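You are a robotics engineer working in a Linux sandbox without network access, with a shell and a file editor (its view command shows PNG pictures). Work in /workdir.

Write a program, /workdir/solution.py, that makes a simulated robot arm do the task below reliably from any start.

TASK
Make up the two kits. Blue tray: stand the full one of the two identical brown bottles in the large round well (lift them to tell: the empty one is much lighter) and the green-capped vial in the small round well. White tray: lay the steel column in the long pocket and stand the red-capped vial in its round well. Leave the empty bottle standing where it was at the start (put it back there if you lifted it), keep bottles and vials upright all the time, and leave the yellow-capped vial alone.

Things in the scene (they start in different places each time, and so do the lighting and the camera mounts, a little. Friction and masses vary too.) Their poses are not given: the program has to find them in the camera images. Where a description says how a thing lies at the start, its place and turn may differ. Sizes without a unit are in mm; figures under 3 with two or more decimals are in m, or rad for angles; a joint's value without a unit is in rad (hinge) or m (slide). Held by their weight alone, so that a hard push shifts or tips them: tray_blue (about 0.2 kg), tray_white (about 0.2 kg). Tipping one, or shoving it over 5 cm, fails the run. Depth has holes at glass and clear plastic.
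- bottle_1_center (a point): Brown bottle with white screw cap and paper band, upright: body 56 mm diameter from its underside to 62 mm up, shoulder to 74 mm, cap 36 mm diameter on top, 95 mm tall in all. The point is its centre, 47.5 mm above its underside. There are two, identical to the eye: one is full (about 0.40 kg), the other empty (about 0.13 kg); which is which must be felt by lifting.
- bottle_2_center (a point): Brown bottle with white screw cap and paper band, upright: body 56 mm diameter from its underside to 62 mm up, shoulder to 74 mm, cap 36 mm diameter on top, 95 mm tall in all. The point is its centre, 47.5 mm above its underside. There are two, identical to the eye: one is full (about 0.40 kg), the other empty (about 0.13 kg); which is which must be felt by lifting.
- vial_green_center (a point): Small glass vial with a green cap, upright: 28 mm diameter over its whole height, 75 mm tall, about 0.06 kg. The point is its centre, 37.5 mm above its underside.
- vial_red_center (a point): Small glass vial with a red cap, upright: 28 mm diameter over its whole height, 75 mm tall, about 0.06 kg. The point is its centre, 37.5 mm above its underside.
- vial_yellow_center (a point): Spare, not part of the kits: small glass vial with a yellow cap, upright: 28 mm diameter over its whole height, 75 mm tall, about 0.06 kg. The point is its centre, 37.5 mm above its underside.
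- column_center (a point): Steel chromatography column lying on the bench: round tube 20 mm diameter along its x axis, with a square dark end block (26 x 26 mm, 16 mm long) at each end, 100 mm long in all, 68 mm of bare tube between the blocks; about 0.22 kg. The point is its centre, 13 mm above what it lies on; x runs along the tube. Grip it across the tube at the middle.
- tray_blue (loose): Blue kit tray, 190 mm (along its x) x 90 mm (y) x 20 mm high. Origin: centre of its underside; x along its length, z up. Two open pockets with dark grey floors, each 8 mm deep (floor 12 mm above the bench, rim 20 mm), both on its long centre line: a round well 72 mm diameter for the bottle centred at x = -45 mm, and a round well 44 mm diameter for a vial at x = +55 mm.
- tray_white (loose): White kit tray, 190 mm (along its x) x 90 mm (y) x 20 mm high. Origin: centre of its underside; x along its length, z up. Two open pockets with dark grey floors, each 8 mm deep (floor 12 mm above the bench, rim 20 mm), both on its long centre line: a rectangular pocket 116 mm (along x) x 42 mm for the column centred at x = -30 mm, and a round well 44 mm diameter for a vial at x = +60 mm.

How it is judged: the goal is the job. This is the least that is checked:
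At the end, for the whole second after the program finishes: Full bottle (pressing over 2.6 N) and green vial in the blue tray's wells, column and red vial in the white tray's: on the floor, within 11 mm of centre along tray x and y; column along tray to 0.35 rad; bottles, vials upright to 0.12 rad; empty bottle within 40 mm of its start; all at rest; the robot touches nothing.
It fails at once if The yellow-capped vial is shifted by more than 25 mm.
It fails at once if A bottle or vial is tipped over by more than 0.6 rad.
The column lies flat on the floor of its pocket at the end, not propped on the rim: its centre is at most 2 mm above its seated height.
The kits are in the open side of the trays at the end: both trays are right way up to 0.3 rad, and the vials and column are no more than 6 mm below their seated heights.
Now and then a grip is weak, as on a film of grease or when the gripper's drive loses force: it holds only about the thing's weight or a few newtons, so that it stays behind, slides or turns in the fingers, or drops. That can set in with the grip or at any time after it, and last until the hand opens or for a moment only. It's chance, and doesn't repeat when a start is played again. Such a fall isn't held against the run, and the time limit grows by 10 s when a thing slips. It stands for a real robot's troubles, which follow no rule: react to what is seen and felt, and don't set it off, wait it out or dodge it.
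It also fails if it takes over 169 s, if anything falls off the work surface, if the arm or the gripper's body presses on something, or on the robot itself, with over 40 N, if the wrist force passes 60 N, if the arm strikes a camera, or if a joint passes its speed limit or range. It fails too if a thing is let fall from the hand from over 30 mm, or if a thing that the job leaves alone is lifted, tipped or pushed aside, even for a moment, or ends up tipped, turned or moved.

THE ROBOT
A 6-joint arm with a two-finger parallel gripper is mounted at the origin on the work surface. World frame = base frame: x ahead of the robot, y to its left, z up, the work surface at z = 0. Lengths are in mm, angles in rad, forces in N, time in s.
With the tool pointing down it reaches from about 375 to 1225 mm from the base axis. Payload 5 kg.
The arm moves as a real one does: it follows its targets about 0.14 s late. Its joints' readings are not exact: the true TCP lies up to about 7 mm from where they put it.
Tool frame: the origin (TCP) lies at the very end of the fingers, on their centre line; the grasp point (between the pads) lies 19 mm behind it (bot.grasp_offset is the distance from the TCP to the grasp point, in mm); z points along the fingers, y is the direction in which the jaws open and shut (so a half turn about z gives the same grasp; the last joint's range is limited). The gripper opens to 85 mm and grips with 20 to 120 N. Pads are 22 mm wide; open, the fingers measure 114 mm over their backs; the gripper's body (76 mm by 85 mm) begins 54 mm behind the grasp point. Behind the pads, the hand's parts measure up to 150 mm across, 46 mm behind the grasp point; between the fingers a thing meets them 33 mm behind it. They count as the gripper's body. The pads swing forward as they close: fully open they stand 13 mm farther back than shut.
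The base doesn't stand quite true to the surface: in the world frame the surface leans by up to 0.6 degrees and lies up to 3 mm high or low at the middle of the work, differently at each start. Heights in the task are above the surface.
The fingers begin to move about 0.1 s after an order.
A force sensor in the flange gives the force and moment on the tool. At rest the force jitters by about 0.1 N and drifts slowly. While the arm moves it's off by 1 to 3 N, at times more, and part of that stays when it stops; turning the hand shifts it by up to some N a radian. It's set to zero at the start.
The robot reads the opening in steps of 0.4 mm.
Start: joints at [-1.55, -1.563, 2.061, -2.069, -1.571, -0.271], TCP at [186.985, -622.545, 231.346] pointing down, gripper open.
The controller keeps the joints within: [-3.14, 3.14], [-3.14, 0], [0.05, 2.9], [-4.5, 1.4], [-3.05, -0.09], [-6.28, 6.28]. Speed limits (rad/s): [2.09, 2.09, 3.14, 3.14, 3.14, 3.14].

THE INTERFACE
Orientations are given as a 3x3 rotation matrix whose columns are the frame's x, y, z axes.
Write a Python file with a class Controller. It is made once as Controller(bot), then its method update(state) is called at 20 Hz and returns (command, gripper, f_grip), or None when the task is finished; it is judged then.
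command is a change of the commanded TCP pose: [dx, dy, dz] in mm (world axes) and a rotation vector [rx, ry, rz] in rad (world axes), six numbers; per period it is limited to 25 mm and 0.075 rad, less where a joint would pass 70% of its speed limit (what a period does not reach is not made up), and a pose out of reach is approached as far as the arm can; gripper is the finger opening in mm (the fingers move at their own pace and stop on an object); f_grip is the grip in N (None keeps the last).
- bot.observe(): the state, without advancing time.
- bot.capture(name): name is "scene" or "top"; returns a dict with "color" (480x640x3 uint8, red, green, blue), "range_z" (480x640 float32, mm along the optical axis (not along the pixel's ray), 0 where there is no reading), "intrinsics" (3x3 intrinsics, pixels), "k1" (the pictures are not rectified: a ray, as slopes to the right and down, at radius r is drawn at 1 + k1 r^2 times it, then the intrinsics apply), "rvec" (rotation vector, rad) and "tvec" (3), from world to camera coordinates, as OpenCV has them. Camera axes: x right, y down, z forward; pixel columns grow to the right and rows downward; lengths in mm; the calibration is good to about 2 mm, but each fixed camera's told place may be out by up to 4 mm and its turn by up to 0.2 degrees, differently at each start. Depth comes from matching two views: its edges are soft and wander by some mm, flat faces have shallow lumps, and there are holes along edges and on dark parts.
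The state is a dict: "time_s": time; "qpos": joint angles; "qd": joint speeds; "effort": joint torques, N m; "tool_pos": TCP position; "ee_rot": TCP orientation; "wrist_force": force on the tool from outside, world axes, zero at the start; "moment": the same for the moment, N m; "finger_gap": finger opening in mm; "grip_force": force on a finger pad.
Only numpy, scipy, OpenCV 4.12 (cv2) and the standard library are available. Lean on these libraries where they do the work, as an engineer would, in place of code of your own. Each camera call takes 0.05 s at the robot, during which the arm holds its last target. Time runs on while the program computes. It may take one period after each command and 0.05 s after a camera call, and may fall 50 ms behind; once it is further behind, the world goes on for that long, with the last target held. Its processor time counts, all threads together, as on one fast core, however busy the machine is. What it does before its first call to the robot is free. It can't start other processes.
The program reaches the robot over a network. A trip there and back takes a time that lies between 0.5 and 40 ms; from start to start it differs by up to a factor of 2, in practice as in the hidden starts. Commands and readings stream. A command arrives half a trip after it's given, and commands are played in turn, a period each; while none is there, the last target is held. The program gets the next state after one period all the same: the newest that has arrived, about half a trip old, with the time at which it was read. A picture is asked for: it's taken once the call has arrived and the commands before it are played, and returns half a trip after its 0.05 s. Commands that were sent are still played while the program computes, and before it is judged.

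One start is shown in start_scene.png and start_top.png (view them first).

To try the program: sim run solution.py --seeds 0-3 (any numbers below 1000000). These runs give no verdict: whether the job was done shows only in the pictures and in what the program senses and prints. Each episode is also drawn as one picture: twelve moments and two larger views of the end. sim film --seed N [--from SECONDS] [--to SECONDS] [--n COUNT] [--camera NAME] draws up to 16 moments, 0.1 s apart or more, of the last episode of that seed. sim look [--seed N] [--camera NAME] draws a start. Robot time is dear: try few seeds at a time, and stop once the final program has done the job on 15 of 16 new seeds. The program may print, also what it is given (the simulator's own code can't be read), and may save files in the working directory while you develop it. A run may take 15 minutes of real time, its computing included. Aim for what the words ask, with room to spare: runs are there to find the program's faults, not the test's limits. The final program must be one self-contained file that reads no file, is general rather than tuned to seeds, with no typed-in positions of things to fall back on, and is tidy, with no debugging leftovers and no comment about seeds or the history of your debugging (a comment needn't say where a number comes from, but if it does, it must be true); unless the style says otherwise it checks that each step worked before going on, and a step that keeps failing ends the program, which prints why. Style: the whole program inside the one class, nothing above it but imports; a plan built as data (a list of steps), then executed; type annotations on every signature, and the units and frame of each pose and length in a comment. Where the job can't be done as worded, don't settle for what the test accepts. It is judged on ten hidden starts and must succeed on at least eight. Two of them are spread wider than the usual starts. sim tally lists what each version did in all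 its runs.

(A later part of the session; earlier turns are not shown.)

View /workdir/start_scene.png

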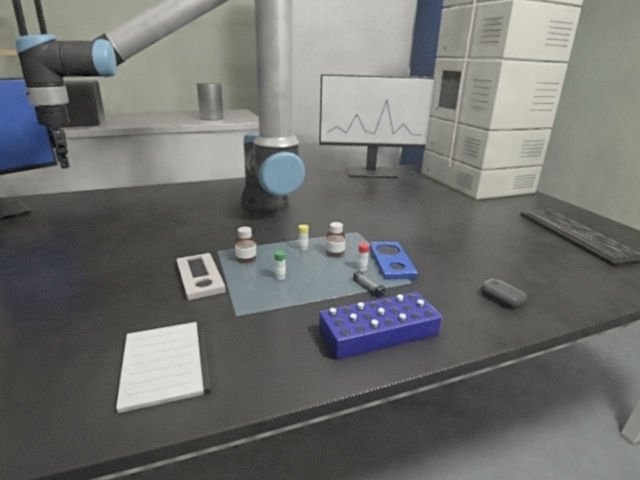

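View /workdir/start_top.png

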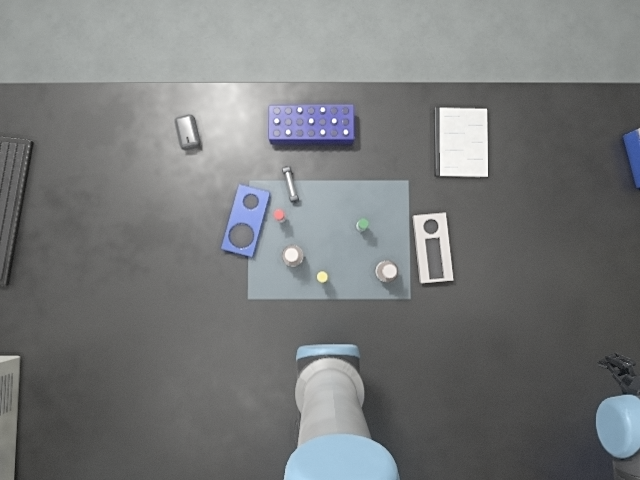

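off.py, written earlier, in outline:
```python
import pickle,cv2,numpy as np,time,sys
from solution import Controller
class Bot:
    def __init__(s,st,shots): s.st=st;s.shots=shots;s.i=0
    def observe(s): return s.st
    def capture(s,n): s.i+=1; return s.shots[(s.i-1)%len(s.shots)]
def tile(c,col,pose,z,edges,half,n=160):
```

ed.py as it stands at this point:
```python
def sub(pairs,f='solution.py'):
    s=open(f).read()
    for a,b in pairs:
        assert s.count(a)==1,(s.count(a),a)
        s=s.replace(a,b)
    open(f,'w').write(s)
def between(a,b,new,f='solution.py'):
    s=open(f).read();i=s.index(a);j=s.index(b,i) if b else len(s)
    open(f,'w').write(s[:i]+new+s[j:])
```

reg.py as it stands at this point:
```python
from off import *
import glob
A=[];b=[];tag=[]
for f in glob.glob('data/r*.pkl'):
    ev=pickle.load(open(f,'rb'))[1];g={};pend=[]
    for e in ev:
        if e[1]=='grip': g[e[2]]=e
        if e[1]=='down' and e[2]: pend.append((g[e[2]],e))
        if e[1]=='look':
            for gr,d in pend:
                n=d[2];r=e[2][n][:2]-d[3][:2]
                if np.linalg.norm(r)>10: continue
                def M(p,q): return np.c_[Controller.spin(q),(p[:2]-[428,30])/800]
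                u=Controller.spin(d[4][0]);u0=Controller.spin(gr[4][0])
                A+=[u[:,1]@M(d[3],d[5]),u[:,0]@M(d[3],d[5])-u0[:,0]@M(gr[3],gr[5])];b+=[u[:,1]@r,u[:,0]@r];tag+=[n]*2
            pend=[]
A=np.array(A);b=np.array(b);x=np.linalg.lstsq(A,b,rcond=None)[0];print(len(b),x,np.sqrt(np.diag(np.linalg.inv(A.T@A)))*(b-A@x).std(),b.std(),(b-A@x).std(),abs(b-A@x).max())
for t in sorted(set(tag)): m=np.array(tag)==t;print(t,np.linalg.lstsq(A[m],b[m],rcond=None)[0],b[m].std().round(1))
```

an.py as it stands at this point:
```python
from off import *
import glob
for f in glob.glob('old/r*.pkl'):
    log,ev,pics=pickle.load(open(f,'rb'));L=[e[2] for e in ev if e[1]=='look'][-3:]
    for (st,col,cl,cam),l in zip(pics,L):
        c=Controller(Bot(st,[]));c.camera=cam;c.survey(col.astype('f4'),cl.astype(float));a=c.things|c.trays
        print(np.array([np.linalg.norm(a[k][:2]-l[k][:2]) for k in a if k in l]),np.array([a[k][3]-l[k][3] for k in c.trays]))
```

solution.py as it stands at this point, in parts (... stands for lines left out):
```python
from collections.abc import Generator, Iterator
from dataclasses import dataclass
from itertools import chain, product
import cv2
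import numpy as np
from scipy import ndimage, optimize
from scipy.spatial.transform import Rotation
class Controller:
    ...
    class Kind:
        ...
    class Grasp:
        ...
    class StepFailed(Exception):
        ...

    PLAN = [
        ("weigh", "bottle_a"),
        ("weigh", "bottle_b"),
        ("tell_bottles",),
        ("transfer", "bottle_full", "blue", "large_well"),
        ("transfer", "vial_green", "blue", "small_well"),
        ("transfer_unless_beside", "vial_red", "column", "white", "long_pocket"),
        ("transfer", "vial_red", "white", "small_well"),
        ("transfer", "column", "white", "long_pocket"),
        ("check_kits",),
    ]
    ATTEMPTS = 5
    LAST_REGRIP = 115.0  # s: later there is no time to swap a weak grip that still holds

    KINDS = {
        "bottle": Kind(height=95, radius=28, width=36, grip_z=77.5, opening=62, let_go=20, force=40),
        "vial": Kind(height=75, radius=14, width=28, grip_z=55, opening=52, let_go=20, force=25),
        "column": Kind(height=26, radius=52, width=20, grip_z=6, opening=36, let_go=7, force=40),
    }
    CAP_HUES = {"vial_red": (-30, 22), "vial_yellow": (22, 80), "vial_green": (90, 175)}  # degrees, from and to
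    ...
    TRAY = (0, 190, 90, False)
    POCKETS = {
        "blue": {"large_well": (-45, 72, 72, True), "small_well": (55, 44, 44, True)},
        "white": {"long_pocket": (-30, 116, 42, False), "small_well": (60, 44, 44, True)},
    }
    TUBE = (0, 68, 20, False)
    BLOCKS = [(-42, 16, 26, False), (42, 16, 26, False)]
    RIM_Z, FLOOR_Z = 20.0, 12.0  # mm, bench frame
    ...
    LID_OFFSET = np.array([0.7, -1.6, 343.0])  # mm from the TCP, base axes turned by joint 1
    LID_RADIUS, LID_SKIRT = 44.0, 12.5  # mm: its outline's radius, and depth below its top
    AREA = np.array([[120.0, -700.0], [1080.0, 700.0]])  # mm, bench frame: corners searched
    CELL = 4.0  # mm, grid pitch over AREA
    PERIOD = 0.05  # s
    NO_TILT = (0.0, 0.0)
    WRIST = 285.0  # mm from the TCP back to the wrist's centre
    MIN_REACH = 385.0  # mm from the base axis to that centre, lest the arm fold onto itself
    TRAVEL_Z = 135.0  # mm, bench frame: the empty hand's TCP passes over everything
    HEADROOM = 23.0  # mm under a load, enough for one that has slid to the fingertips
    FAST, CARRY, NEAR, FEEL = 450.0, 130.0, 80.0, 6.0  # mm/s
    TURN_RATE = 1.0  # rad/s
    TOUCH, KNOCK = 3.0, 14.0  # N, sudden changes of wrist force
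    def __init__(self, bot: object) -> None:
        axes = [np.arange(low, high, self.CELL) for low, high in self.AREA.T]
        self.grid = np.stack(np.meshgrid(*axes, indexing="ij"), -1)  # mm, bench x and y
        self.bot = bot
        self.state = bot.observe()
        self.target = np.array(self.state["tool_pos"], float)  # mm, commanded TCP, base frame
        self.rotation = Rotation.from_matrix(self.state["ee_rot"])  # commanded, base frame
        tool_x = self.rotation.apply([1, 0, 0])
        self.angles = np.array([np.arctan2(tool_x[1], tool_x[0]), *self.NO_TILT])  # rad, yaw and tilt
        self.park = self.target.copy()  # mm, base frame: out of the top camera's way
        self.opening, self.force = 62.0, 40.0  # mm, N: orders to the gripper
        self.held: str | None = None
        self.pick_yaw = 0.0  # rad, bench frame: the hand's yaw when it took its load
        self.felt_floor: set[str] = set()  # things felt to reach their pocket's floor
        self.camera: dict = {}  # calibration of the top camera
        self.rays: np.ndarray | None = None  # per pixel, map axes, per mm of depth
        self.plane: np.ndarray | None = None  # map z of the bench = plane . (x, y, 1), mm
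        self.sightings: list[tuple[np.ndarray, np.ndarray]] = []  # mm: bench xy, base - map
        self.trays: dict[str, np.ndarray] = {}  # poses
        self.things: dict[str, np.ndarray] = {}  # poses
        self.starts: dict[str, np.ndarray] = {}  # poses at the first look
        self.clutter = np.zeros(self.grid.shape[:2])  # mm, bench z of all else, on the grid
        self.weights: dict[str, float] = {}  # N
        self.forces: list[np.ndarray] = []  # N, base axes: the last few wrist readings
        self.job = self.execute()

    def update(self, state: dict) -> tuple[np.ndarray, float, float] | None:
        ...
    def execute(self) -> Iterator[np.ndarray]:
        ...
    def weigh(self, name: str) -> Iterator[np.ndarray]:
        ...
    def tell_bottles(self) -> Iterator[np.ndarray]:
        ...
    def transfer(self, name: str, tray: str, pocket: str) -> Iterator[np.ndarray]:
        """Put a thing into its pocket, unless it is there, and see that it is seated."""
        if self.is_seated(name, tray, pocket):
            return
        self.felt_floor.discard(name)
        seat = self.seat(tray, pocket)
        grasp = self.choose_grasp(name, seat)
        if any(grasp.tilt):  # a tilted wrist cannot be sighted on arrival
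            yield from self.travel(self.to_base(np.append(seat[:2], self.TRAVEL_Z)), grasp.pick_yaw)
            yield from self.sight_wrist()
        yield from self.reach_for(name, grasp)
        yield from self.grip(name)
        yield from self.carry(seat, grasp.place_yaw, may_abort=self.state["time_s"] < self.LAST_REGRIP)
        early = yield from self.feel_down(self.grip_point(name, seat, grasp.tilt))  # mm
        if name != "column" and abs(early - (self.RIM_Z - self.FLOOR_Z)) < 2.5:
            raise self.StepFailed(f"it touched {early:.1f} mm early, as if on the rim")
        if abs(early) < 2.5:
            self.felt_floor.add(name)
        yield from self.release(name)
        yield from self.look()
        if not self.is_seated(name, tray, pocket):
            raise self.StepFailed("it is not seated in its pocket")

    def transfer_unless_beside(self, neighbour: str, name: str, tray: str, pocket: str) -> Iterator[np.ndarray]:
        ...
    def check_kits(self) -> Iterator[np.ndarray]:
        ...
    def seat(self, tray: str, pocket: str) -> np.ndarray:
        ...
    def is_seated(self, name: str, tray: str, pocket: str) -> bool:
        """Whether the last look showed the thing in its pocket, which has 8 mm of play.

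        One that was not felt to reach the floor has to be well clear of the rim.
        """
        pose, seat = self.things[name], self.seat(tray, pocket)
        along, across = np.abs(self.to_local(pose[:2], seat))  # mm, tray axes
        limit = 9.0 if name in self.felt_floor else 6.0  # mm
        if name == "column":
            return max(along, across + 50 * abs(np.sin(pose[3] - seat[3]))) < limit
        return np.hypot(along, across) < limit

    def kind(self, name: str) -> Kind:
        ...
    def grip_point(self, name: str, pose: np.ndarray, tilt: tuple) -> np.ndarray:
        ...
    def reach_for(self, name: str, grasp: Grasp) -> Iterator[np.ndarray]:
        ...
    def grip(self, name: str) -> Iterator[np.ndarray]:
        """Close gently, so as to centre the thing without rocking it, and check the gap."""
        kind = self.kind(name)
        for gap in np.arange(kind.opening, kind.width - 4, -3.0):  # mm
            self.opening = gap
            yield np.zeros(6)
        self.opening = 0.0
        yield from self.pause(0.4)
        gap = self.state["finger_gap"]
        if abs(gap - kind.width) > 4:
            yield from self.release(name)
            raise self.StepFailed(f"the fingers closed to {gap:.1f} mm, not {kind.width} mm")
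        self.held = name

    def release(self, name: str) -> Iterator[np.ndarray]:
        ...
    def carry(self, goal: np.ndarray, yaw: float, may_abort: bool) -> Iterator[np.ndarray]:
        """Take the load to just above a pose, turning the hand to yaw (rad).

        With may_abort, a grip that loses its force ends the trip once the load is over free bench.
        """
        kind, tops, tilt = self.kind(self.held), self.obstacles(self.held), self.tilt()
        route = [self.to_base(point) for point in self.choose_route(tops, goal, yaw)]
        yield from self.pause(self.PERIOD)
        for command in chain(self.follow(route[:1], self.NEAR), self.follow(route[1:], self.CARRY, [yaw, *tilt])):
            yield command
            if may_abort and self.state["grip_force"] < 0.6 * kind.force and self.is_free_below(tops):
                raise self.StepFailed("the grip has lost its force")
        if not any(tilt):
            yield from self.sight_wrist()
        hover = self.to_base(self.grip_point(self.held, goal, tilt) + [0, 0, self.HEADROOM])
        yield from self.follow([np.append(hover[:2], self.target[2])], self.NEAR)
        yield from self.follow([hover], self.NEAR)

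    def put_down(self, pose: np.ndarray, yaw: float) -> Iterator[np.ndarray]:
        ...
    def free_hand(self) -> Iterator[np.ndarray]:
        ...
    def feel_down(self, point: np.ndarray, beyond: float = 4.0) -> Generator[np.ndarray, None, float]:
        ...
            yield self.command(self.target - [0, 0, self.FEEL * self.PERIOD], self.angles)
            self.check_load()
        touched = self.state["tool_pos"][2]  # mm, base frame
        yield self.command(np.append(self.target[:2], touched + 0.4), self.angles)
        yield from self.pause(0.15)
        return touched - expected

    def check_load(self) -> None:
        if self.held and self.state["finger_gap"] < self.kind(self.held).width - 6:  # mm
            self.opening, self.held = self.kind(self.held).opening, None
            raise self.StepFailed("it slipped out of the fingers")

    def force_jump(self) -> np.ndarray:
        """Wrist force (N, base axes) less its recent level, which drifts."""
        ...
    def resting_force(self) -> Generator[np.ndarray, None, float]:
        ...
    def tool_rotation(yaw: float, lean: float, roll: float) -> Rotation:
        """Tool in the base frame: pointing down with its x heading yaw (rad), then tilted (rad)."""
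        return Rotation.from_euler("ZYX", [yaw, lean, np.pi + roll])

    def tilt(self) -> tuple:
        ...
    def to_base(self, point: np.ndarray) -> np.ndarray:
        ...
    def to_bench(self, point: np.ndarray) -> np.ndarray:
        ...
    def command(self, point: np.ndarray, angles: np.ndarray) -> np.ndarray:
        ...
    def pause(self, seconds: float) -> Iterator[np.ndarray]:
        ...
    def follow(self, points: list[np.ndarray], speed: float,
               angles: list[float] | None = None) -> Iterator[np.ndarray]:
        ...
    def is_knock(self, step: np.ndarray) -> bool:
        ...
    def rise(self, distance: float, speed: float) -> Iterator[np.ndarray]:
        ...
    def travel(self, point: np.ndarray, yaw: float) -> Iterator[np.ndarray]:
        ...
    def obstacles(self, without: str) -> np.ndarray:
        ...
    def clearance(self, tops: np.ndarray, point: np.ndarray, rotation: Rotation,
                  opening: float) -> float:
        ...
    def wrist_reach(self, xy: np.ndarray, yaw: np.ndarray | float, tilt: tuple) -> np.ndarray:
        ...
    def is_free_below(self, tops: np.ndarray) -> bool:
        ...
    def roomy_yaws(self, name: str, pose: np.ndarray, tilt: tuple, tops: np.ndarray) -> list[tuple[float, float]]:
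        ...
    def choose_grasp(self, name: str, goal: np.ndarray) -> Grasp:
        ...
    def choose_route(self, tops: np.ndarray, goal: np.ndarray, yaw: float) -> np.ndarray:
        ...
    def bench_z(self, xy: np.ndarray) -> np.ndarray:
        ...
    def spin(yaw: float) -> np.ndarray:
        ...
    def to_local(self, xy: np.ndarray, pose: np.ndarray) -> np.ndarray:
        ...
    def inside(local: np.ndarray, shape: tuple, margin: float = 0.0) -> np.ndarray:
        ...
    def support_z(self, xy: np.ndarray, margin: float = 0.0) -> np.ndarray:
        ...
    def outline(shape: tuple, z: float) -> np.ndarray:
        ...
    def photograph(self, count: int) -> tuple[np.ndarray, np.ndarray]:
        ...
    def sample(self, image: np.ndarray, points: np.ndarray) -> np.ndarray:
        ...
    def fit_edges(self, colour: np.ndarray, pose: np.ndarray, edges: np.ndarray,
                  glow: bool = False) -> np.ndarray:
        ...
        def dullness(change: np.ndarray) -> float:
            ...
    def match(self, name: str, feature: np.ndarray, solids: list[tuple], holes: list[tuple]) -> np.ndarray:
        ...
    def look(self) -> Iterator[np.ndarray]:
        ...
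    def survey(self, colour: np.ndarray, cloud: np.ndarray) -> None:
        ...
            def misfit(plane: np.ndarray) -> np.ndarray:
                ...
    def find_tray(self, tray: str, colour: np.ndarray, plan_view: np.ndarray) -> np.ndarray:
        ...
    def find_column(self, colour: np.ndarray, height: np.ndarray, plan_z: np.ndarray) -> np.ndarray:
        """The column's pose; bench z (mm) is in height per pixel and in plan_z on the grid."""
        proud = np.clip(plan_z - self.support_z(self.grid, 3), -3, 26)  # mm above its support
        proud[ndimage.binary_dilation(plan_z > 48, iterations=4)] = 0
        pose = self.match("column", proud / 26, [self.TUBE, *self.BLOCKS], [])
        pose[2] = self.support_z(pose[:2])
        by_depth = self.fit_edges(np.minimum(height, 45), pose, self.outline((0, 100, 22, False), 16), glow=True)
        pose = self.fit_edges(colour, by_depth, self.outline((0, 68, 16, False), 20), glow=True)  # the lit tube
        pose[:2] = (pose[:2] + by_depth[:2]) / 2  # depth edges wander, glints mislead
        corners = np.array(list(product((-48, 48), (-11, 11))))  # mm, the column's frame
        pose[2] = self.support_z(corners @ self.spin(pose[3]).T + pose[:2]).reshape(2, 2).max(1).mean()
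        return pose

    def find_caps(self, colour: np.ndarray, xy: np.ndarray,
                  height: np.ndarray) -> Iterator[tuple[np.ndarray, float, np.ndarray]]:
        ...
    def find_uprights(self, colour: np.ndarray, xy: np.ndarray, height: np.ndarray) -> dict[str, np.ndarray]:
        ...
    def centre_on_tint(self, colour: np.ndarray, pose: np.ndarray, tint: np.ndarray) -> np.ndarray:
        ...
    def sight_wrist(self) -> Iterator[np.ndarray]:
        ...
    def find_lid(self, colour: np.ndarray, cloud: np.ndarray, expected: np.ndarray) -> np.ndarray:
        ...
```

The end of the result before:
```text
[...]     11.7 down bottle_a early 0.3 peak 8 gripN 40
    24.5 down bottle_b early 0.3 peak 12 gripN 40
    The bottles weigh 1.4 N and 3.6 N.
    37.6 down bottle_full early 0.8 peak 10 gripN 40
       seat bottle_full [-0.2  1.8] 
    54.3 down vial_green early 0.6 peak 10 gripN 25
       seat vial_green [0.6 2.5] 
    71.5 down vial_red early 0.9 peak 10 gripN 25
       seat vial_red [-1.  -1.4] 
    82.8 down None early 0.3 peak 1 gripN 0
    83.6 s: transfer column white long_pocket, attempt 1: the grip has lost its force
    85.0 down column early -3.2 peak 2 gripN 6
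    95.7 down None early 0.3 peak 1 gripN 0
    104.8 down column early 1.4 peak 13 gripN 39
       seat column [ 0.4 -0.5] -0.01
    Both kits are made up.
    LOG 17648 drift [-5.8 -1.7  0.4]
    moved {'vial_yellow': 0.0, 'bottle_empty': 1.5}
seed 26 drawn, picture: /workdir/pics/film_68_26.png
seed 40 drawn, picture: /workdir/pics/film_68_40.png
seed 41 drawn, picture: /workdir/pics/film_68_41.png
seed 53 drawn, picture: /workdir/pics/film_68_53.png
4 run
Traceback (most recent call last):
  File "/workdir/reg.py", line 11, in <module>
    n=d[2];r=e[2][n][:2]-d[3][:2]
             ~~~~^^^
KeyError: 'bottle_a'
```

```bash
cd /workdir; cat > an.py <<'E'
from off import *
log,ev,pics=pickle.load(open('data/r49855.pkl','rb'));L=np.array(log)
np.set_printoptions(precision=2)
for e in ev:
    if e[1]=='look': print(round(e[0]),e[2]['column'],e[2]['white'])
    elif 55<e[0]<80: print(e)
np.set_printoptions(precision=1)
for a,b,k in((66,77,4),(16.5,23,3)): print(L[(L[:,0]>a)&(L[:,0]<b)][::k][:,[0,1,2,3,6,7,8]].T)
print((L[:,13:16]-L[:,1:4])[(L[:,0]>73)&(L[:,0]<76)][::20])
st,col,cl,cam=pics[-1];c=Controller(Bot(st,[]));c.camera=cam;col=col.astype('f4');c.survey(col,cl.astype(float));cv2.imwrite('a.png',cv2.resize(row(c,col),None,fx=1.5,fy=1.5)[...,::-1])
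E
python3 an.py
```

View /workdir/a.png

```text
0 [437.06  31.98   0.    -1.31] [464.6  354.79   0.    -0.13]
39 [436.76  30.93   0.    -1.31] [464.68 354.75   0.    -0.13]
55 [437.04  31.66   0.    -1.31] [464.68 354.75   0.    -0.13]
(59.85, 'sight', array([433.23, 354.22]), array([7.99, 0.42, 7.62]), np.float64(0.36459174992911547))
(61.35, 'sight', array([437.11,  31.86]), array([ 6.7 , -3.79,  6.61]), np.float64(-0.3387243274836893))
(66.0, 'down', None, array([437.04,  31.66,  11.49]), array([-1.31, -0.51,  0.1 ]), np.float64(-0.0457235381553209), np.float64(0.33772267453425897))
(66.75, 'grip', 'column', array([437.04,  31.66,   0.  ,  -1.31]), array([-1.31, -0.51,  0.1 ]), np.float64(-0.045708568504825096))
(76.1, 'down', 'column', array([434.93, 358.62,  23.49]), array([-0.13, -0.51,  0.1 ]), np.float64(0.47252121545555514), np.float64(0.7116141357282828))
82 [427.36 356.56  12.    -0.2 ] [464.69 354.79   0.    -0.13]
97 [427.8  356.08  12.    -0.2 ] [464.68 354.75   0.    -0.13]
115 [428.05 355.96  12.    -0.18] [464.76 354.85   0.    -0.13]
[[ 66.   66.2  66.5  66.7  66.8  67.   67.2  67.5  67.7  67.8  68.   68.2  68.5  68.7  68.8  69.   69.2  69.5  69.7  69.8  70.   70.2  70.5  70.7  70.8  71.   71.2  71.5  71.7  71.8  72.   72.2
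   72.5  72.7  72.8  73.   73.2  73.5  73.7  73.8  74.   74.2  74.5  74.7  74.8  75.   75.2  75.5  75.7  75.8  76.   76.2  76.5  76.7  76.8]
 [443.8 443.8 443.8 443.9 443.9 443.6 443.6 443.7 443.7 443.7 443.7 443.7 443.7 443.7 443.3 441.8 439.6 435.9 431.4 426.8 422.6 419.3 417.8 416.8 417.  418.6 423.  430.4 438.7 442.5 442.7 442.8
  442.8 442.8 442.8 442.8 442.8 442.8 442.8 442.8 442.8 442.8 442.8 442.8 442.8 442.8 442.8 442.8 442.8 442.8 443.  442.8 442.9 442.9 442.9]
 [ 27.9  27.9  27.9  27.8  27.9  27.9  27.9  27.9  27.9  27.9  27.9  27.9  27.9  28.9  39.4  61.7  79.7 102.4 127.8 153.3 178.9 204.7 225.6 241.6 259.2 281.6 306.2 330.7 350.6 358.2 358.9 359.
  359.  359.  359.  359.  359.  359.  359.  359.  359.  359.  359.  359.  359.  359.  359.  359.  359.  359.  359.1 359.  359.1 359.1 359. ]
 [ 18.1  18.2  18.3  18.4  18.4  20.8  31.5  47.   62.9  78.9  94.8 110.8 124.1 129.3 129.7 128.9 114.4 109.7 109.5 109.5 109.6 109.6 100.1  81.   64.8  57.7  55.1  54.2  54.   53.5  51.5  50.9
   49.8  48.6  47.4  46.2  45.   43.8  42.6  41.4  40.2  39.   37.8  36.6  35.4  34.2  33.   31.8  30.6  29.4  29.3  29.5  29.6  29.6  30.5]
 [  0.2   0.    3.6   4.    3.9  -1.9  -3.2  -2.4  -2.2  -2.4  -3.4  -2.3  -2.1  -2.7  -1.8  -1.4  -3.1  -2.5  -2.8  -2.1  -2.   -3.5  -1.2  -2.   -2.7  -2.8  -2.   -2.1  -2.   -2.   -2.2  -2.1
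   -1.7  -1.8  -2.4  -2.4  -1.8  -2.3  -2.3  -1.9  -1.8  -1.9  -2.   -2.2  -2.6  -2.2  -2.3  -2.5  -1.9  -1.4  -0.7  -2.2  -0.6  -0.4  -0.9]
 [ 36.   30.2  18.6  17.8  17.8  17.8  17.8  17.8  17.8  17.8  17.8  17.8  17.8  17.8  17.8  17.8  17.8  17.8  17.8  17.8  17.8  17.8  17.8  17.8  17.8  17.8  17.8  17.8  17.8  17.8  17.8  17.8
   17.8  17.8  17.8  17.8  17.8  17.8  17.8  17.8  17.8  17.8  17.8  17.8  17.8  17.8  17.8  17.8  17.8  17.8  17.8  18.9  23.7  24.8  24.8]
 [  0.    0.   25.2  38.2  38.1  37.9  37.9  38.   38.   38.   38.   38.   38.   38.   37.9  38.   37.9  38.   38.   38.   38.   38.   38.   38.   37.9  38.   38.   38.   38.   38.   38.   38.
   38.   38.   38.   38.   38.   38.   38.   38.   38.   38.   38.   38.   38.   38.   38.   38.   38.   38.   38.1  19.8   0.    0.    0. ]]
[[ 16.5  16.7  16.8  17.   17.1  17.3  17.4  17.6  17.7  17.9  18.   18.2  18.3  18.5  18.6  18.8  18.9  19.1  19.2  19.4  19.5  19.7  19.8  20.   20.1  20.3  20.4  20.6  20.7  20.9  21.   21.2
   21.3  21.5  21.6  21.8  21.9  22.1  22.2  22.4  22.5  22.7  22.8  23. ]
 [516.3 516.3 516.3 516.3 516.3 516.3 516.3 516.6 516.6 516.5 516.1 516.1 516.3 516.3 516.2 516.2 516.2 516.2 516.2 516.2 516.2 516.2 516.2 516.2 516.2 516.2 516.2 516.2 516.2 516.2 516.2 516.2
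  516.2 516.2 516.2 516.2 516.2 516.3 516.4 516.2 516.2 516.2 516.2 516.2]
 [ 36.   36.   36.   36.   36.   36.   36.   35.9  35.9  35.9  36.   36.   36.   36.   36.   36.   36.   36.   36.   36.   36.   36.   36.   36.   36.   36.   36.   36.   36.   36.   36.   36.
   36.   36.   36.   36.   36.   36.   36.   36.   36.   36.   36.   36. ]
 [ 96.3  90.5  85.9  83.6  83.2  83.1  83.1  83.4  83.4  83.5  86.   93.9 102.1 105.5 106.  106.  106.  106.  106.  106.  105.8 105.  104.2 103.3 102.4 101.5 100.6  99.7  98.8  97.8  97.   96.1
   95.2  94.3  93.3  92.4  91.6  90.8  90.8  91.2  91.7  91.8  91.8  91.8]
 [  0.5   0.7  -0.3   0.2   0.6   0.4   0.8   6.2   5.9   0.2  -1.8  -1.9  -2.1  -1.6  -1.7  -1.6  -1.7  -1.9  -2.   -1.7  -1.3  -1.7  -1.2  -1.1  -0.9  -0.8  -1.1  -0.9  -1.   -0.8  -1.1  -1.5
   -1.5  -1.   -1.4  -1.7  -1.4   4.1  -0.7  -1.2  -1.2  -1.4  -1.6  -1.5]
 [ 61.9  61.9  61.9  61.9  56.1  47.3  38.2  33.9  33.9  33.9  33.9  33.9  33.9  33.9  33.9  33.9  33.9  33.9  33.9  33.9  33.9  33.9  33.9  35.3  33.1  33.1  33.1  33.1  33.1  33.1  33.1  33.1
   33.1  33.1  33.1  33.1  33.1  33.1  33.1  33.1  33.1  33.1  33.1  33.1]
 [  0.    0.    0.    0.    0.    0.    0.2  39.2  39.2  39.7  39.9  39.9  39.9  39.9  39.9  39.9  39.9  39.9  39.9  39.9  39.9  39.9  39.9   8.4  39.8  39.8  39.8  39.8  39.8  39.8  39.8  39.8
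   39.8  39.8  39.8  39.8  39.8  40.2  39.8  39.8  39.8  39.8  39.8  39.8]]
[[ 0.1  0.  -1. ]
 [ 0.2  0.  -1. ]
 [ 0.1  0.  -1. ]]
```

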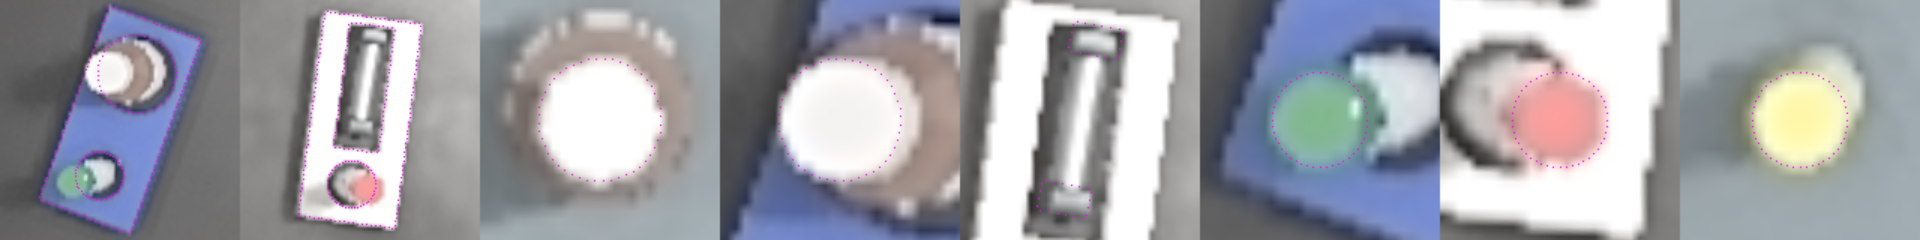

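```bash
cd /workdir; python3 - <<'E'
from ed import *
sub([
("""        by_depth = self.fit_edges(np.minimum(height, 45), pose, self.outline((0, 100, 22, False), 16), glow=True)
""","""        relief = np.clip(height, self.RIM_Z if pose[2] else 0, 45)  # mm: without the tray's own steps
        by_depth = self.fit_edges(relief, pose, self.outline((0, 100, 22, False), 16), glow=True)
"""),
('Rotation.from_euler("ZYX", [yaw, lean, np.pi + roll])','Rotation.from_euler("ZXY", [yaw, np.pi + roll, lean])'),
("    LAST_REGRIP = 115.0  # s: later there is no time to swap a weak grip that still holds\n","    TIME_LIMIT, TRANSFER_TIME = 169.0, 21.0  # s\n"),
("may_abort=self.state[\"time_s\"] < self.LAST_REGRIP)","may_abort=self.has_time_to_regrip())"),
("""        if name != "column" and abs(early - (self.RIM_Z - self.FLOOR_Z)) < 2.5:
""","""        # After a lapse of the grip, an early touch means that the load has slid down the pads.
        on_rim = abs(early - (self.RIM_Z - self.FLOOR_Z)) < 2.5 and not self.grip_lapsed
        if on_rim and name != "column" and self.has_time_to_regrip():  # let go there, it could tip
"""),
("    def seat(",'''    def has_time_to_regrip(self) -> bool:
        """Whether the load could be set aside and all open transfers still be made."""
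        to_do = sum(not self.is_seated(*arguments) for action, *arguments in self.PLAN if action == "transfer")
        return self.state["time_s"] + (to_do + 1) * self.TRANSFER_TIME < self.TIME_LIMIT

    def seat('''),
("limit = 9.0 if","limit = 10.0 if"),
("        self.held = name\n","        self.held, self.grip_lapsed = name, False\n"),
("        self.pick_yaw = 0.0 ","        self.grip_lapsed = False  # whether the present grip has at some time lost its force\n        self.pick_yaw = 0.0 "),
("""may_abort and self.state["grip_force"] < 0.6 * kind.force and""","may_abort and self.is_grip_weak() and"),
("kind, tops, tilt = self.kind(self.held), self.obs","tops, tilt = self.obs"),
("""    def check_load(self) -> None:
""","""    def is_grip_weak(self) -> bool:
        return self.state["grip_force"] < 0.6 * self.force

    def check_load(self) -> None:
        \"\"\"Note a lapse of the grip; fail the step if the load is gone.\"\"\"
        self.grip_lapsed |= self.is_grip_weak()
"""),
])
E
python3 - <<'E'
from off import *
import glob
for f in glob.glob('data/r*.pkl')+glob.glob('old/r*.pkl'):
    st,col,cl,cam=pickle.load(open(f,'rb'))[2][-1];c=Controller(Bot(st,[]));c.camera=cam;c.survey(col.astype('f4'),cl.astype(float));print(f,c.to_local(c.things['column'][:2],c.seat('white','long_pocket')),round(np.sin(c.things['column'][3]-c.trays['white'][3]),2))
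E
awk 'length>120' solution.py; sed -n 1,560p solution.py
```

```text
data/r17648.pkl [ 0.4 -0.2] -0.02
data/r28373.pkl [1.  3.1] -0.01
data/r30720.pkl [-1.   2.7] -0.01
data/r49855.pkl [-6.4 -3.4] -0.05
old/r2682.pkl [-2.7  0.5] 0.01
old/r13962.pkl [ 1.7 -1.4] -0.01
old/r46862.pkl [-0.8  0.8] -0.0
old/r34128.pkl [2.  0.5] -0.05
old/r44453.pkl [-3.1  1.2] -0.01
from collections.abc import Generator, Iterator
from dataclasses import dataclass
from itertools import chain, product

import cv2
import numpy as np
from scipy import ndimage, optimize
from scipy.spatial.transform import Rotation


class Controller:
    """Makes up the two kits by working through PLAN.

    Units: mm, rad, N, s. Frames:
      base   the world frame as the arm's joint readings give it; commands are in it.
      map    the world frame as the top camera gives it; a few mm from base.
      bench  map x and y, with z the height above the work surface.
    A "pose" is (x mm, y mm, z mm of the underside, yaw rad) in the bench frame.
    A "tilt" is (lean about the jaw axis, roll about tool x), in rad from pointing down.
    Motions are generators that yield one TCP command per period.
    """

    @dataclass(frozen=True)
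    class Kind:
        height: float  # mm, underside to top
        radius: float  # mm, of the circle round its footprint
        width: float  # mm, where it is gripped
        grip_z: float  # mm, TCP above its underside when gripped
        opening: float  # mm, finger gap to approach it with
        let_go: float  # mm by which the fingers part to leave it
        force: float  # N, grip

    @dataclass(frozen=True)
    class Grasp:
        tilt: tuple
        pick_yaw: float  # rad, heading of tool x, bench frame
        place_yaw: float  # rad, heading of tool x, bench frame

    class StepFailed(Exception):
        """A step did not work; it may be tried again after a new look."""

    PLAN = [
        ("weigh", "bottle_a"),
        ("weigh", "bottle_b"),
        ("tell_bottles",),
        ("transfer", "bottle_full", "blue", "large_well"),
        ("transfer", "vial_green", "blue", "small_well"),
        ("transfer_unless_beside", "vial_red", "column", "white", "long_pocket"),
        ("transfer", "vial_red", "white", "small_well"),
        ("transfer", "column", "white", "long_pocket"),
        ("check_kits",),
    ]
    ATTEMPTS = 5
    TIME_LIMIT, TRANSFER_TIME = 169.0, 21.0  # s

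    KINDS = {
        "bottle": Kind(height=95, radius=28, width=36, grip_z=77.5, opening=62, let_go=20, force=40),
        "vial": Kind(height=75, radius=14, width=28, grip_z=55, opening=52, let_go=20, force=25),
        "column": Kind(height=26, radius=52, width=20, grip_z=6, opening=36, let_go=7, force=40),
    }
    CAP_HUES = {"vial_red": (-30, 22), "vial_yellow": (22, 80), "vial_green": (90, 175)}  # degrees, from and to
    # Shapes: (centre x, length, width, round?), mm in the thing's own frame.
    TRAY = (0, 190, 90, False)
    POCKETS = {
        "blue": {"large_well": (-45, 72, 72, True), "small_well": (55, 44, 44, True)},
        "white": {"long_pocket": (-30, 116, 42, False), "small_well": (60, 44, 44, True)},
    }
    TUBE = (0, 68, 20, False)
    BLOCKS = [(-42, 16, 26, False), (42, 16, 26, False)]
    RIM_Z, FLOOR_Z = 20.0, 12.0  # mm, bench frame

    # The pale blue lid on top of the wrist ties the map frame to the base frame.
    LID_OFFSET = np.array([0.7, -1.6, 343.0])  # mm from the TCP, base axes turned by joint 1
    LID_RADIUS, LID_SKIRT = 44.0, 12.5  # mm: its outline's radius, and depth below its top

    AREA = np.array([[120.0, -700.0], [1080.0, 700.0]])  # mm, bench frame: corners searched
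    CELL = 4.0  # mm, grid pitch over AREA
    PERIOD = 0.05  # s
    NO_TILT = (0.0, 0.0)
    WRIST = 285.0  # mm from the TCP back to the wrist's centre
    MIN_REACH = 385.0  # mm from the base axis to that centre, lest the arm fold onto itself
    TRAVEL_Z = 135.0  # mm, bench frame: the empty hand's TCP passes over everything
    HEADROOM = 23.0  # mm under a load, enough for one that has slid to the fingertips
    FAST, CARRY, NEAR, FEEL = 450.0, 130.0, 80.0, 6.0  # mm/s
    TURN_RATE = 1.0  # rad/s
    TOUCH, KNOCK = 3.0, 14.0  # N, sudden changes of wrist force

    def __init__(self, bot: object) -> None:
        axes = [np.arange(low, high, self.CELL) for low, high in self.AREA.T]
        self.grid = np.stack(np.meshgrid(*axes, indexing="ij"), -1)  # mm, bench x and y
        self.bot = bot
        self.state = bot.observe()
        self.target = np.array(self.state["tool_pos"], float)  # mm, commanded TCP, base frame
        self.rotation = Rotation.from_matrix(self.state["ee_rot"])  # commanded, base frame
        tool_x = self.rotation.apply([1, 0, 0])
        self.angles = np.array([np.arctan2(tool_x[1], tool_x[0]), *self.NO_TILT])  # rad, yaw and tilt
        self.park = self.target.copy()  # mm, base frame: out of the top camera's way
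        self.opening, self.force = 62.0, 40.0  # mm, N: orders to the gripper
        self.held: str | None = None
        self.grip_lapsed = False  # whether the present grip has at some time lost its force
        self.pick_yaw = 0.0  # rad, bench frame: the hand's yaw when it took its load
        self.felt_floor: set[str] = set()  # things felt to reach their pocket's floor
        self.camera: dict = {}  # calibration of the top camera
        self.rays: np.ndarray | None = None  # per pixel, map axes, per mm of depth
        self.plane: np.ndarray | None = None  # map z of the bench = plane . (x, y, 1), mm
        self.sightings: list[tuple[np.ndarray, np.ndarray]] = []  # mm: bench xy, base - map
        self.trays: dict[str, np.ndarray] = {}  # poses
        self.things: dict[str, np.ndarray] = {}  # poses
        self.starts: dict[str, np.ndarray] = {}  # poses at the first look
        self.clutter = np.zeros(self.grid.shape[:2])  # mm, bench z of all else, on the grid
        self.weights: dict[str, float] = {}  # N
        self.forces: list[np.ndarray] = []  # N, base axes: the last few wrist readings
        self.job = self.execute()

    def update(self, state: dict) -> tuple[np.ndarray, float, float] | None:
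        self.state = state
        self.forces = self.forces[-9:] + [np.array(state["wrist_force"])]
        command = next(self.job, None)
        return None if command is None else (command, self.opening, self.force)

    # ---------------------------------------------------------------- the plan's steps

    def execute(self) -> Iterator[np.ndarray]:
        """Run PLAN. A failed step is tried again after freeing the hand and a new look."""
        must_look = True
        for action, *arguments in self.PLAN:
            title = " ".join([action, *arguments])
            for attempt in range(1, self.ATTEMPTS + 1):
                try:
                    if must_look:
                        yield from self.free_hand()
                        yield from self.look()
                    yield from getattr(self, action)(*arguments)
                    must_look = False
                    break
                except self.StepFailed as failure:
                    print(f"{self.state['time_s']:.1f} s: {title}, attempt {attempt}: {failure}")
                    must_look = True
            else:
                print(f"Stopping: '{title}' failed {self.ATTEMPTS} times.")
                return
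        print("Both kits are made up.")

    def weigh(self, name: str) -> Iterator[np.ndarray]:
        """Lift a bottle, feel its weight and stand it back where it was.

        Moving upsets the force sensor, so the weight that counts is the change on letting go
        just clear of the bench, with the arm still. The weight felt aloft has to agree with it.
        """
        pose = self.things[name]
        yield from self.reach_for(name, self.choose_grasp(name, pose))
        yield from self.grip(name)
        yield from self.rise(self.HEADROOM, self.NEAR)
        aloft = yield from self.resting_force()
        yield from self.feel_down(self.grip_point(name, pose, self.NO_TILT))
        yield from self.rise(0.7, self.NEAR)
        loaded = yield from self.resting_force()
        yield from self.release(name)
        unloaded = yield from self.resting_force()
        if unloaded - loaded < 0.5 or abs(aloft - loaded) > 2.2:  # N
            raise self.StepFailed("its whole weight was not felt")
        self.weights[name] = unloaded - loaded

    def tell_bottles(self) -> Iterator[np.ndarray]:
        """Rename the bottles full and empty, weighing again if they felt too much alike."""
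        least_difference = 1.3  # N, half of what is expected
        if np.ptp(list(self.weights.values())) < least_difference:
            for name in self.weights:
                yield from self.weigh(name)
        light, heavy = sorted(self.weights, key=self.weights.get)
        print(f"The bottles weigh {self.weights[light]:.1f} N and {self.weights[heavy]:.1f} N.")
        if self.weights[heavy] - self.weights[light] < least_difference:
            raise self.StepFailed("the bottles cannot be told apart")
        for poses in (self.things, self.starts):
            poses["bottle_empty"], poses["bottle_full"] = poses.pop(light), poses.pop(heavy)

    def transfer(self, name: str, tray: str, pocket: str) -> Iterator[np.ndarray]:
        """Put a thing into its pocket, unless it is there, and see that it is seated."""
        if self.is_seated(name, tray, pocket):
            return
        self.felt_floor.discard(name)
        seat = self.seat(tray, pocket)
        grasp = self.choose_grasp(name, seat)
        if any(grasp.tilt):  # a tilted wrist cannot be sighted on arrival
            yield from self.travel(self.to_base(np.append(seat[:2], self.TRAVEL_Z)), grasp.pick_yaw)
            yield from self.sight_wrist()
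        yield from self.reach_for(name, grasp)
        yield from self.grip(name)
        yield from self.carry(seat, grasp.place_yaw, may_abort=self.has_time_to_regrip())
        early = yield from self.feel_down(self.grip_point(name, seat, grasp.tilt))  # mm
        # After a lapse of the grip, an early touch means that the load has slid down the pads.
        on_rim = abs(early - (self.RIM_Z - self.FLOOR_Z)) < 2.5 and not self.grip_lapsed
        if on_rim and name != "column" and self.has_time_to_regrip():  # let go there, it could tip
            raise self.StepFailed(f"it touched {early:.1f} mm early, as if on the rim")
        if abs(early) < 2.5:
            self.felt_floor.add(name)
        yield from self.release(name)
        yield from self.look()
        if not self.is_seated(name, tray, pocket):
            raise self.StepFailed("it is not seated in its pocket")

    def transfer_unless_beside(self, neighbour: str, name: str, tray: str, pocket: str) -> Iterator[np.ndarray]:
        """Transfer a thing now, unless a neighbour that is yet to go would cramp the hand."""
        ends = np.array([self.things[name], self.seat(tray, pocket)])  # poses
        if np.linalg.norm((ends - self.things[neighbour])[:, :2], axis=1).min() > 110:  # mm
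            yield from self.transfer(name, tray, pocket)

    def check_kits(self) -> Iterator[np.ndarray]:
        """Redo any transfer that has come undone, and see that the empty bottle is home."""
        for action, *arguments in self.PLAN:
            if action == "transfer":
                yield from self.transfer(*arguments)
        name = "bottle_empty"
        if np.linalg.norm(self.things[name][:2] - self.starts[name][:2]) > 15:  # mm
            grasp = self.choose_grasp(name, self.starts[name])
            yield from self.reach_for(name, grasp)
            yield from self.grip(name)
            yield from self.put_down(self.starts[name], grasp.place_yaw)
            raise self.StepFailed("the empty bottle had to be brought back")

    def has_time_to_regrip(self) -> bool:
        """Whether the load could be set aside and all open transfers still be made."""
        to_do = sum(not self.is_seated(*arguments) for action, *arguments in self.PLAN if action == "transfer")
        return self.state["time_s"] + (to_do + 1) * self.TRANSFER_TIME < self.TIME_LIMIT

    def seat(self, tray: str, pocket: str) -> np.ndarray:
        """Pose of a thing seated in the middle of a pocket."""
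        x, y, _, yaw = self.trays[tray]
        along = self.POCKETS[tray][pocket][0]
        return np.array([x + along * np.cos(yaw), y + along * np.sin(yaw), self.FLOOR_Z, yaw])

    def is_seated(self, name: str, tray: str, pocket: str) -> bool:
        """Whether the last look showed the thing in its pocket, which has 8 mm of play.

        One that was not felt to reach the floor has to be well clear of the rim.
        """
        pose, seat = self.things[name], self.seat(tray, pocket)
        along, across = np.abs(self.to_local(pose[:2], seat))  # mm, tray axes
        limit = 10.0 if name in self.felt_floor else 6.0  # mm
        if name == "column":
            return max(along, across + 50 * abs(np.sin(pose[3] - seat[3]))) < limit
        return np.hypot(along, across) < limit

    def kind(self, name: str) -> Kind:
        return self.KINDS[name.split("_")[0]]

    # ---------------------------------------------------------------- handling

    def grip_point(self, name: str, pose: np.ndarray, tilt: tuple) -> np.ndarray:
        """TCP (mm, bench frame) that holds the thing at a pose; higher if a tilt dips a pad's corner."""
        return pose[:3] + [0, 0, self.kind(name).grip_z + np.abs(np.sin(tilt)) @ [9, 11]]

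    def reach_for(self, name: str, grasp: Grasp) -> Iterator[np.ndarray]:
        """Bring the open fingers down round a thing."""
        kind, pose = self.kind(name), self.things[name]
        point = self.grip_point(name, pose, grasp.tilt)
        above = np.append(point[:2], self.TRAVEL_Z)  # mm, bench frame
        self.force, self.pick_yaw = kind.force, grasp.pick_yaw
        yield from self.travel(self.to_base(above), grasp.pick_yaw)
        self.opening = kind.opening
        yield from self.sight_wrist()
        yield from self.follow([self.to_base(above)], self.NEAR, [grasp.pick_yaw, *grasp.tilt])
        yield from self.follow([self.to_base(pose[:3] + [0, 0, kind.height + 8])], self.CARRY)
        if name == "column":  # the fingertips end near the bench or a tray, so they feel their way
            tips = np.array(list(product((-11, 11), (-24, 24))))  # mm, tool frame: their outer corners
            beneath = self.support_z(point[:2] + tips @ self.spin(grasp.pick_yaw).T, 2).max()
            point[2] = max(point[2], beneath + 2.5)
            yield from self.follow([self.to_base(point + [0, 0, 4])], self.NEAR / 2)
            if (yield from self.feel_down(point, beyond=0.4)) > 0.8:  # mm
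                yield from self.rise(2, self.NEAR)  # the pads swing forward as they close
        else:
            yield from self.follow([self.to_base(point)], self.NEAR / 2)

    def grip(self, name: str) -> Iterator[np.ndarray]:
        """Close gently, so as to centre the thing without rocking it, and check the gap."""
< truncated lines 285-309 >
        With may_abort, a grip that loses its force ends the trip once the load is over free bench.
        """
        tops, tilt = self.obstacles(self.held), self.tilt()
        route = [self.to_base(point) for point in self.choose_route(tops, goal, yaw)]
        yield from self.pause(self.PERIOD)
        for command in chain(self.follow(route[:1], self.NEAR), self.follow(route[1:], self.CARRY, [yaw, *tilt])):
            yield command
            if may_abort and self.is_grip_weak() and self.is_free_below(tops):
                raise self.StepFailed("the grip has lost its force")
        if not any(tilt):
            yield from self.sight_wrist()
        hover = self.to_base(self.grip_point(self.held, goal, tilt) + [0, 0, self.HEADROOM])
        yield from self.follow([np.append(hover[:2], self.target[2])], self.NEAR)
        yield from self.follow([hover], self.NEAR)

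    def put_down(self, pose: np.ndarray, yaw: float) -> Iterator[np.ndarray]:
        """Stand the load on the bench at a pose, with the hand at yaw (rad)."""
        yield from self.carry(pose, yaw, may_abort=False)
        yield from self.feel_down(self.grip_point(self.held, pose, self.tilt()))
        yield from self.release(self.held)

    def free_hand(self) -> Iterator[np.ndarray]:
        """Stand any load on the bench below if that is free, else where it came from."""
        name = self.held
        if name and self.is_free_below(self.obstacles(name)):
            below = np.append(self.to_bench(self.target)[:2], [0, 0])  # pose
            yield from self.feel_down(self.grip_point(name, below, self.tilt()))
            yield from self.release(name)
        elif name:
            home = self.starts[name] if self.things[name][2] else self.things[name]  # pose
            yield from self.put_down(home, self.pick_yaw)

    def feel_down(self, point: np.ndarray, beyond: float = 4.0) -> Generator[np.ndarray, None, float]:
        """Go down until something touches; return how far (mm) above point (mm, bench frame).

        A load in a weak grip gives way unfelt, so the descent ends at most beyond (mm) lower.
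        """
        expected = self.to_base(point)[2]  # mm, base frame
        if self.target[2] > expected + self.HEADROOM + 2:
            yield from self.rise(expected + self.HEADROOM - self.target[2], self.NEAR)
        yield from self.pause(0.25)
        while self.target[2] > expected - beyond and self.force_jump()[2] < self.TOUCH:
            yield self.command(self.target - [0, 0, self.FEEL * self.PERIOD], self.angles)
            self.check_load()
        touched = self.state["tool_pos"][2]  # mm, base frame
        yield self.command(np.append(self.target[:2], touched + 0.4), self.angles)
        yield from self.pause(0.15)
        return touched - expected

    def is_grip_weak(self) -> bool:
        return self.state["grip_force"] < 0.6 * self.force

    def check_load(self) -> None:
        """Note a lapse of the grip; fail the step if the load is gone."""
        self.grip_lapsed |= self.is_grip_weak()
        if self.held and self.state["finger_gap"] < self.kind(self.held).width - 6:  # mm
            self.opening, self.held = self.kind(self.held).opening, None
            raise self.StepFailed("it slipped out of the fingers")

    def force_jump(self) -> np.ndarray:
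        """Wrist force (N, base axes) less its recent level, which drifts."""
        return self.forces[-1] - np.median(self.forces, axis=0)

    def resting_force(self) -> Generator[np.ndarray, None, float]:
        """Upward wrist force (N, base frame), averaged once the arm has settled."""
        yield from self.pause(0.8)
        return float(np.mean(self.forces, axis=0)[2])

    # ---------------------------------------------------------------- motion

    @staticmethod
    def tool_rotation(yaw: float, lean: float, roll: float) -> Rotation:
        """Tool in the base frame: pointing down with its x heading yaw (rad), then tilted (rad)."""
        return Rotation.from_euler("ZXY", [yaw, np.pi + roll, lean])

    def tilt(self) -> tuple:
        return tuple(self.angles[1:])

    def to_base(self, point: np.ndarray) -> np.ndarray:
        """A point (mm) from the bench frame to the base frame, by the nearby sightings."""
        result = point + [0, 0, self.bench_z(point[:2])]
        if self.sightings:
            places, offsets = map(np.array, zip(*self.sightings))
            nearness = (np.sum((places - point[:2]) ** 2, axis=1) + 40.0**2) ** -2
            result += np.average(offsets, axis=0, weights=nearness)
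        return result

    def to_bench(self, point: np.ndarray) -> np.ndarray:
        """A point (mm) from the base frame to the bench frame."""
        return 2 * point - self.to_base(point)

    def command(self, point: np.ndarray, angles: np.ndarray) -> np.ndarray:
        """The command that takes the target to point (mm, base frame), yaw and tilt (rad)."""
        rotation = self.tool_rotation(*angles)
        change = np.append(point - self.target, (rotation * self.rotation.inv()).as_rotvec())
        self.target, self.rotation, self.angles = point, rotation, angles
        return change

    def pause(self, seconds: float) -> Iterator[np.ndarray]:
        for _ in range(round(seconds / self.PERIOD)):
            yield np.zeros(6)
            self.check_load()

    def follow(self, points: list[np.ndarray], speed: float,
               angles: list[float] | None = None) -> Iterator[np.ndarray]:
        """Go smoothly through points (mm, base frame) at speed (mm/s) to yaw and tilt (rad)."""
        path = np.vstack([self.target, *points])
        run = np.append(0, np.cumsum(np.linalg.norm(np.diff(path, axis=0), axis=1)))  # mm
        final = self.angles if angles is None else np.array(angles, float)
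        turn = final - self.angles
        swing = np.diff(np.arctan2(path[[0, -1], 1], path[[0, -1], 0]))[0]  # rad, round the base
        cruise = max(run[-1] / speed, max(np.abs(turn) @ [1, 2, 2], abs(swing)) / self.TURN_RATE)  # s
        steps = int(cruise / self.PERIOD) + 1
        pace = np.convolve(np.ones(steps), np.ones(min(steps, 7)))  # a trapezoid
        trail = [(self.target, self.angles)]
        for share in np.cumsum(pace) / pace.sum():
            point = np.array([np.interp(share * run[-1], run, axis) for axis in path.T])
            yield self.command(point, final - (1 - share) * turn)
            self.check_load()
            if self.is_knock(point - trail[-1][0]):
                for earlier in trail[::-1][:8]:
                    yield self.command(*earlier)
                raise self.StepFailed("the hand met something on its way")
            trail.append((self.target, self.angles))

    def is_knock(self, step: np.ndarray) -> bool:
        """Whether a sudden force opposes a step of the TCP (mm, base axes)."""
        return self.force_jump() @ step < -self.KNOCK * np.linalg.norm(step)

    def rise(self, distance: float, speed: float) -> Iterator[np.ndarray]:
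        """Go straight up by distance (mm, base z) at speed (mm/s)."""
        yield from self.follow([self.target + [0, 0, distance]], speed)

    def travel(self, point: np.ndarray, yaw: float) -> Iterator[np.ndarray]:
        """Take the empty hand up, then round the base to point (mm, base frame) and yaw (rad)."""
        shortfall = self.TRAVEL_Z - self.to_bench(self.target)[2]  # mm
        if shortfall > 2:
            yield from self.rise(shortfall, self.CARRY)
        if any(self.tilt()):
            yield from self.follow([self.target], self.NEAR, [self.angles[0], *self.NO_TILT])
        ends = np.array([self.target, point])
        polar = np.c_[np.hypot(*ends.T[:2]), np.arctan2(ends[:, 1], ends[:, 0]), ends[:, 2]]
        reach, bearing, z = np.linspace(*polar, 30).T
        arc = np.c_[reach * np.cos(bearing), reach * np.sin(bearing), z]
        yield from self.follow(list(arc[1:]), self.FAST, [yaw, *self.NO_TILT])

    # ---------------------------------------------------------------- clearance

    def obstacles(self, without: str) -> np.ndarray:
        """Bench z (mm), on the grid, of the top of everything but one thing."""
        tops = np.maximum(self.clutter, self.support_z(self.grid))
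        for name, pose in self.things.items():
            if name == without:
                continue
            kind, local = self.kind(name), self.to_local(self.grid, pose)
            if name == "column":
                parts = [(shape, kind.height) for shape in [self.TUBE, *self.BLOCKS]]
            else:
                parts = [((0, kind.width, kind.width, True), kind.height),
                         ((0, 2 * kind.radius, 2 * kind.radius, True), 74)]  # mm, the shoulder
            for shape, height in parts:
                tops = np.maximum(tops, self.inside(local, shape, 2) * (pose[2] + height))
        return tops

    def clearance(self, tops: np.ndarray, point: np.ndarray, rotation: Rotation,
                  opening: float) -> float:
        """Distance (mm) to the obstacles from the hand with its TCP at point (mm, bench frame)."""
        near = (tops > self.RIM_Z) & (np.abs(self.grid - point[:2]).max(-1) < 170)
        points = np.vstack([np.c_[self.grid[near], tops[near] * share] for share in (1, 0.75, 0.5)])
        x, y, z = rotation.inv().apply(points - point).T[..., None]  # mm, tool frame
        jaw = opening / 2
        # The hand as boxes (mm, tool frame): where each begins behind the TCP, half x, half y.
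        behind, half_x, half_y = np.transpose([
            (0, 12, jaw + 13), (37, 20, jaw + 20), (43, 16, jaw + 36), (62, 16, 0.6 * jaw + 50),
            (80, 18, 69), (70, 38, 43), (140, 52, 52)])
        outside = np.maximum([np.abs(x) - half_x, np.abs(y) - half_y, z + behind], 0)
        return float(np.linalg.norm(outside, axis=0).min(initial=np.inf))

    def wrist_reach(self, xy: np.ndarray, yaw: np.ndarray | float, tilt: tuple) -> np.ndarray:
        """The wrist's distance (mm) from the base axis, for TCP xy (mm, bench frame), yaw and tilt."""
        ahead, aside, _ = self.tool_rotation(0.0, *tilt).apply([0, 0, -self.WRIST])  # mm
        return np.abs(xy @ [1, 1j] + complex(ahead, aside) * np.exp(1j * yaw))

    def is_free_below(self, tops: np.ndarray) -> bool:
        """Whether the load could be set down under the hand, with room to grip it again."""
        distance = np.linalg.norm(self.grid[tops > 0] - self.to_bench(self.target)[:2], axis=1)  # mm
        return distance.min() > self.kind(self.held).radius + 30

    def roomy_yaws(self, name: str, pose: np.ndarray, tilt: tuple, tops: np.ndarray) -> list[tuple[float, float]]:
        """Each yaw (rad, bench frame) at which the hand fits on a thing at a pose, and its clearance (mm)."""
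        if name == "column":
            yaws = [yaw for yaw in pose[3] % np.pi + np.pi * np.arange(-2, 2) if abs(yaw) < 3.7]
        else:
            yaws = np.pi / 12 * np.arange(-10, 11)
        point, opening = self.grip_point(name, pose, tilt), self.kind(name).opening
        rooms = [(yaw, self.clearance(tops, point, self.tool_rotation(yaw, *tilt), opening))
                 for yaw in yaws if not any(tilt) or self.wrist_reach(point[:2], yaw, tilt) > self.MIN_REACH]
        return [(yaw, room) for yaw, room in rooms if room > 0]

    def choose_grasp(self, name: str, goal: np.ndarray) -> Grasp:
        """The grasp with room for the hand here and at the goal pose, and little turn or tilt."""
        tops = self.obstacles(name)
        if name == "column":  # its yaw is given, so only a tilt can get the hand past a neighbour
            ample, tilts = 10.0, product(0.17 * np.arange(-3, 4), 0.1 * np.arange(-3, 4))  # mm, rad
        else:
            ample, tilts = 18.0, [self.NO_TILT]
        best, grasp = -np.inf, None
        for strain, tilt in sorted((12 * abs(lean) + 20 * abs(roll), (lean, roll)) for lean, roll in tilts):
            if 1.6 * ample - strain < best:
                break
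            ends = [self.roomy_yaws(name, pose, tilt, tops) for pose in (self.things[name], goal)]
            for (pick, pick_room), (place, place_room) in product(*ends):
                rooms = np.minimum([pick_room, place_room], ample)
                turning = 0.5 * abs(place - pick) + 0.2 * abs(pick - self.angles[0])
                merit = rooms.min() + 0.3 * rooms.sum() - strain - turning
                if merit > best:
                    best, grasp = merit, self.Grasp(tilt, pick, place)
        if grasp is None:
            raise self.StepFailed("there is no room for the hand")
        return grasp

    def choose_route(self, tops: np.ndarray, goal: np.ndarray, yaw: float) -> np.ndarray:
        """TCP points (mm, bench frame) to above a pose: low, round things rather than over."""
        kind, slant = self.kind(self.held), np.hypot(*self.tilt())
        # Discs that cover load and hand: radius (mm), TCP height needed over an obstacle (mm).
        discs = [(kind.radius + 12, kind.grip_z + self.HEADROOM), (kind.width / 2 + 28, 10),
                 (68 + 50 * slant, -20 + 30 * slant), (86 + 90 * slant, -44 + 40 * slant)]
        floor = np.zeros_like(tops)  # mm, bench frame: the lowest safe TCP
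        for radius, above in discs:
            size = 2 * round(radius / self.CELL) + 1
            disc = cv2.getStructuringElement(cv2.MORPH_ELLIPSE, (size, size))
            floor = np.maximum(floor, cv2.dilate(np.float32(tops), disc) + above)
        start = self.to_bench(self.target)
        chord = goal[:2] - start[:2]
        side = np.array([-chord[1], chord[0]]) / max(np.linalg.norm(chord), 1.0)
        t = np.linspace(0, 1, 120)[:, None]
        routes, costs = [], []
        for first, second in product(np.linspace(-300, 300, 11), repeat=2):  # mm, Bezier bulges
            xy = start[:2] + t * chord + 3 * t * (1 - t) * ((1 - t) * first + t * second) * side
            run = np.append(0, np.cumsum(np.linalg.norm(np.diff(xy, axis=0), axis=1)))
            z = ndimage.map_coordinates(floor, ((xy - self.AREA[0]) / self.CELL).T, order=0, cval=400)
            z = np.max(z - 1.5 * np.abs(run - run[:, None]), axis=1)  # ramps in place of steps
            yaws = np.interp(run, run[[0, -1]], [self.angles[0], yaw])
            too_close = max(self.MIN_REACH - self.wrist_reach(xy, yaws, self.tilt()).min(), 0)  # mm
            routes.append(np.c_[xy, z])
            costs.append(run[-1] * (z.mean() - kind.grip_z) / self.HEADROOM + 3 * z.max() + 100 * too_close)
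        return routes[np.argmin(costs)]

    # ---------------------------------------------------------------- geometry

    def bench_z(self, xy: np.ndarray) -> np.ndarray:
        """Map z (mm) of the work surface at map x, y (mm)."""
        return xy @ self.plane[:2] + self.plane[2]

    @staticmethod
    def spin(yaw: float) -> np.ndarray:
        """The plane rotation by yaw (rad)."""
        return np.array([[np.cos(yaw), -np.sin(yaw)], [np.sin(yaw), np.cos(yaw)]])
```

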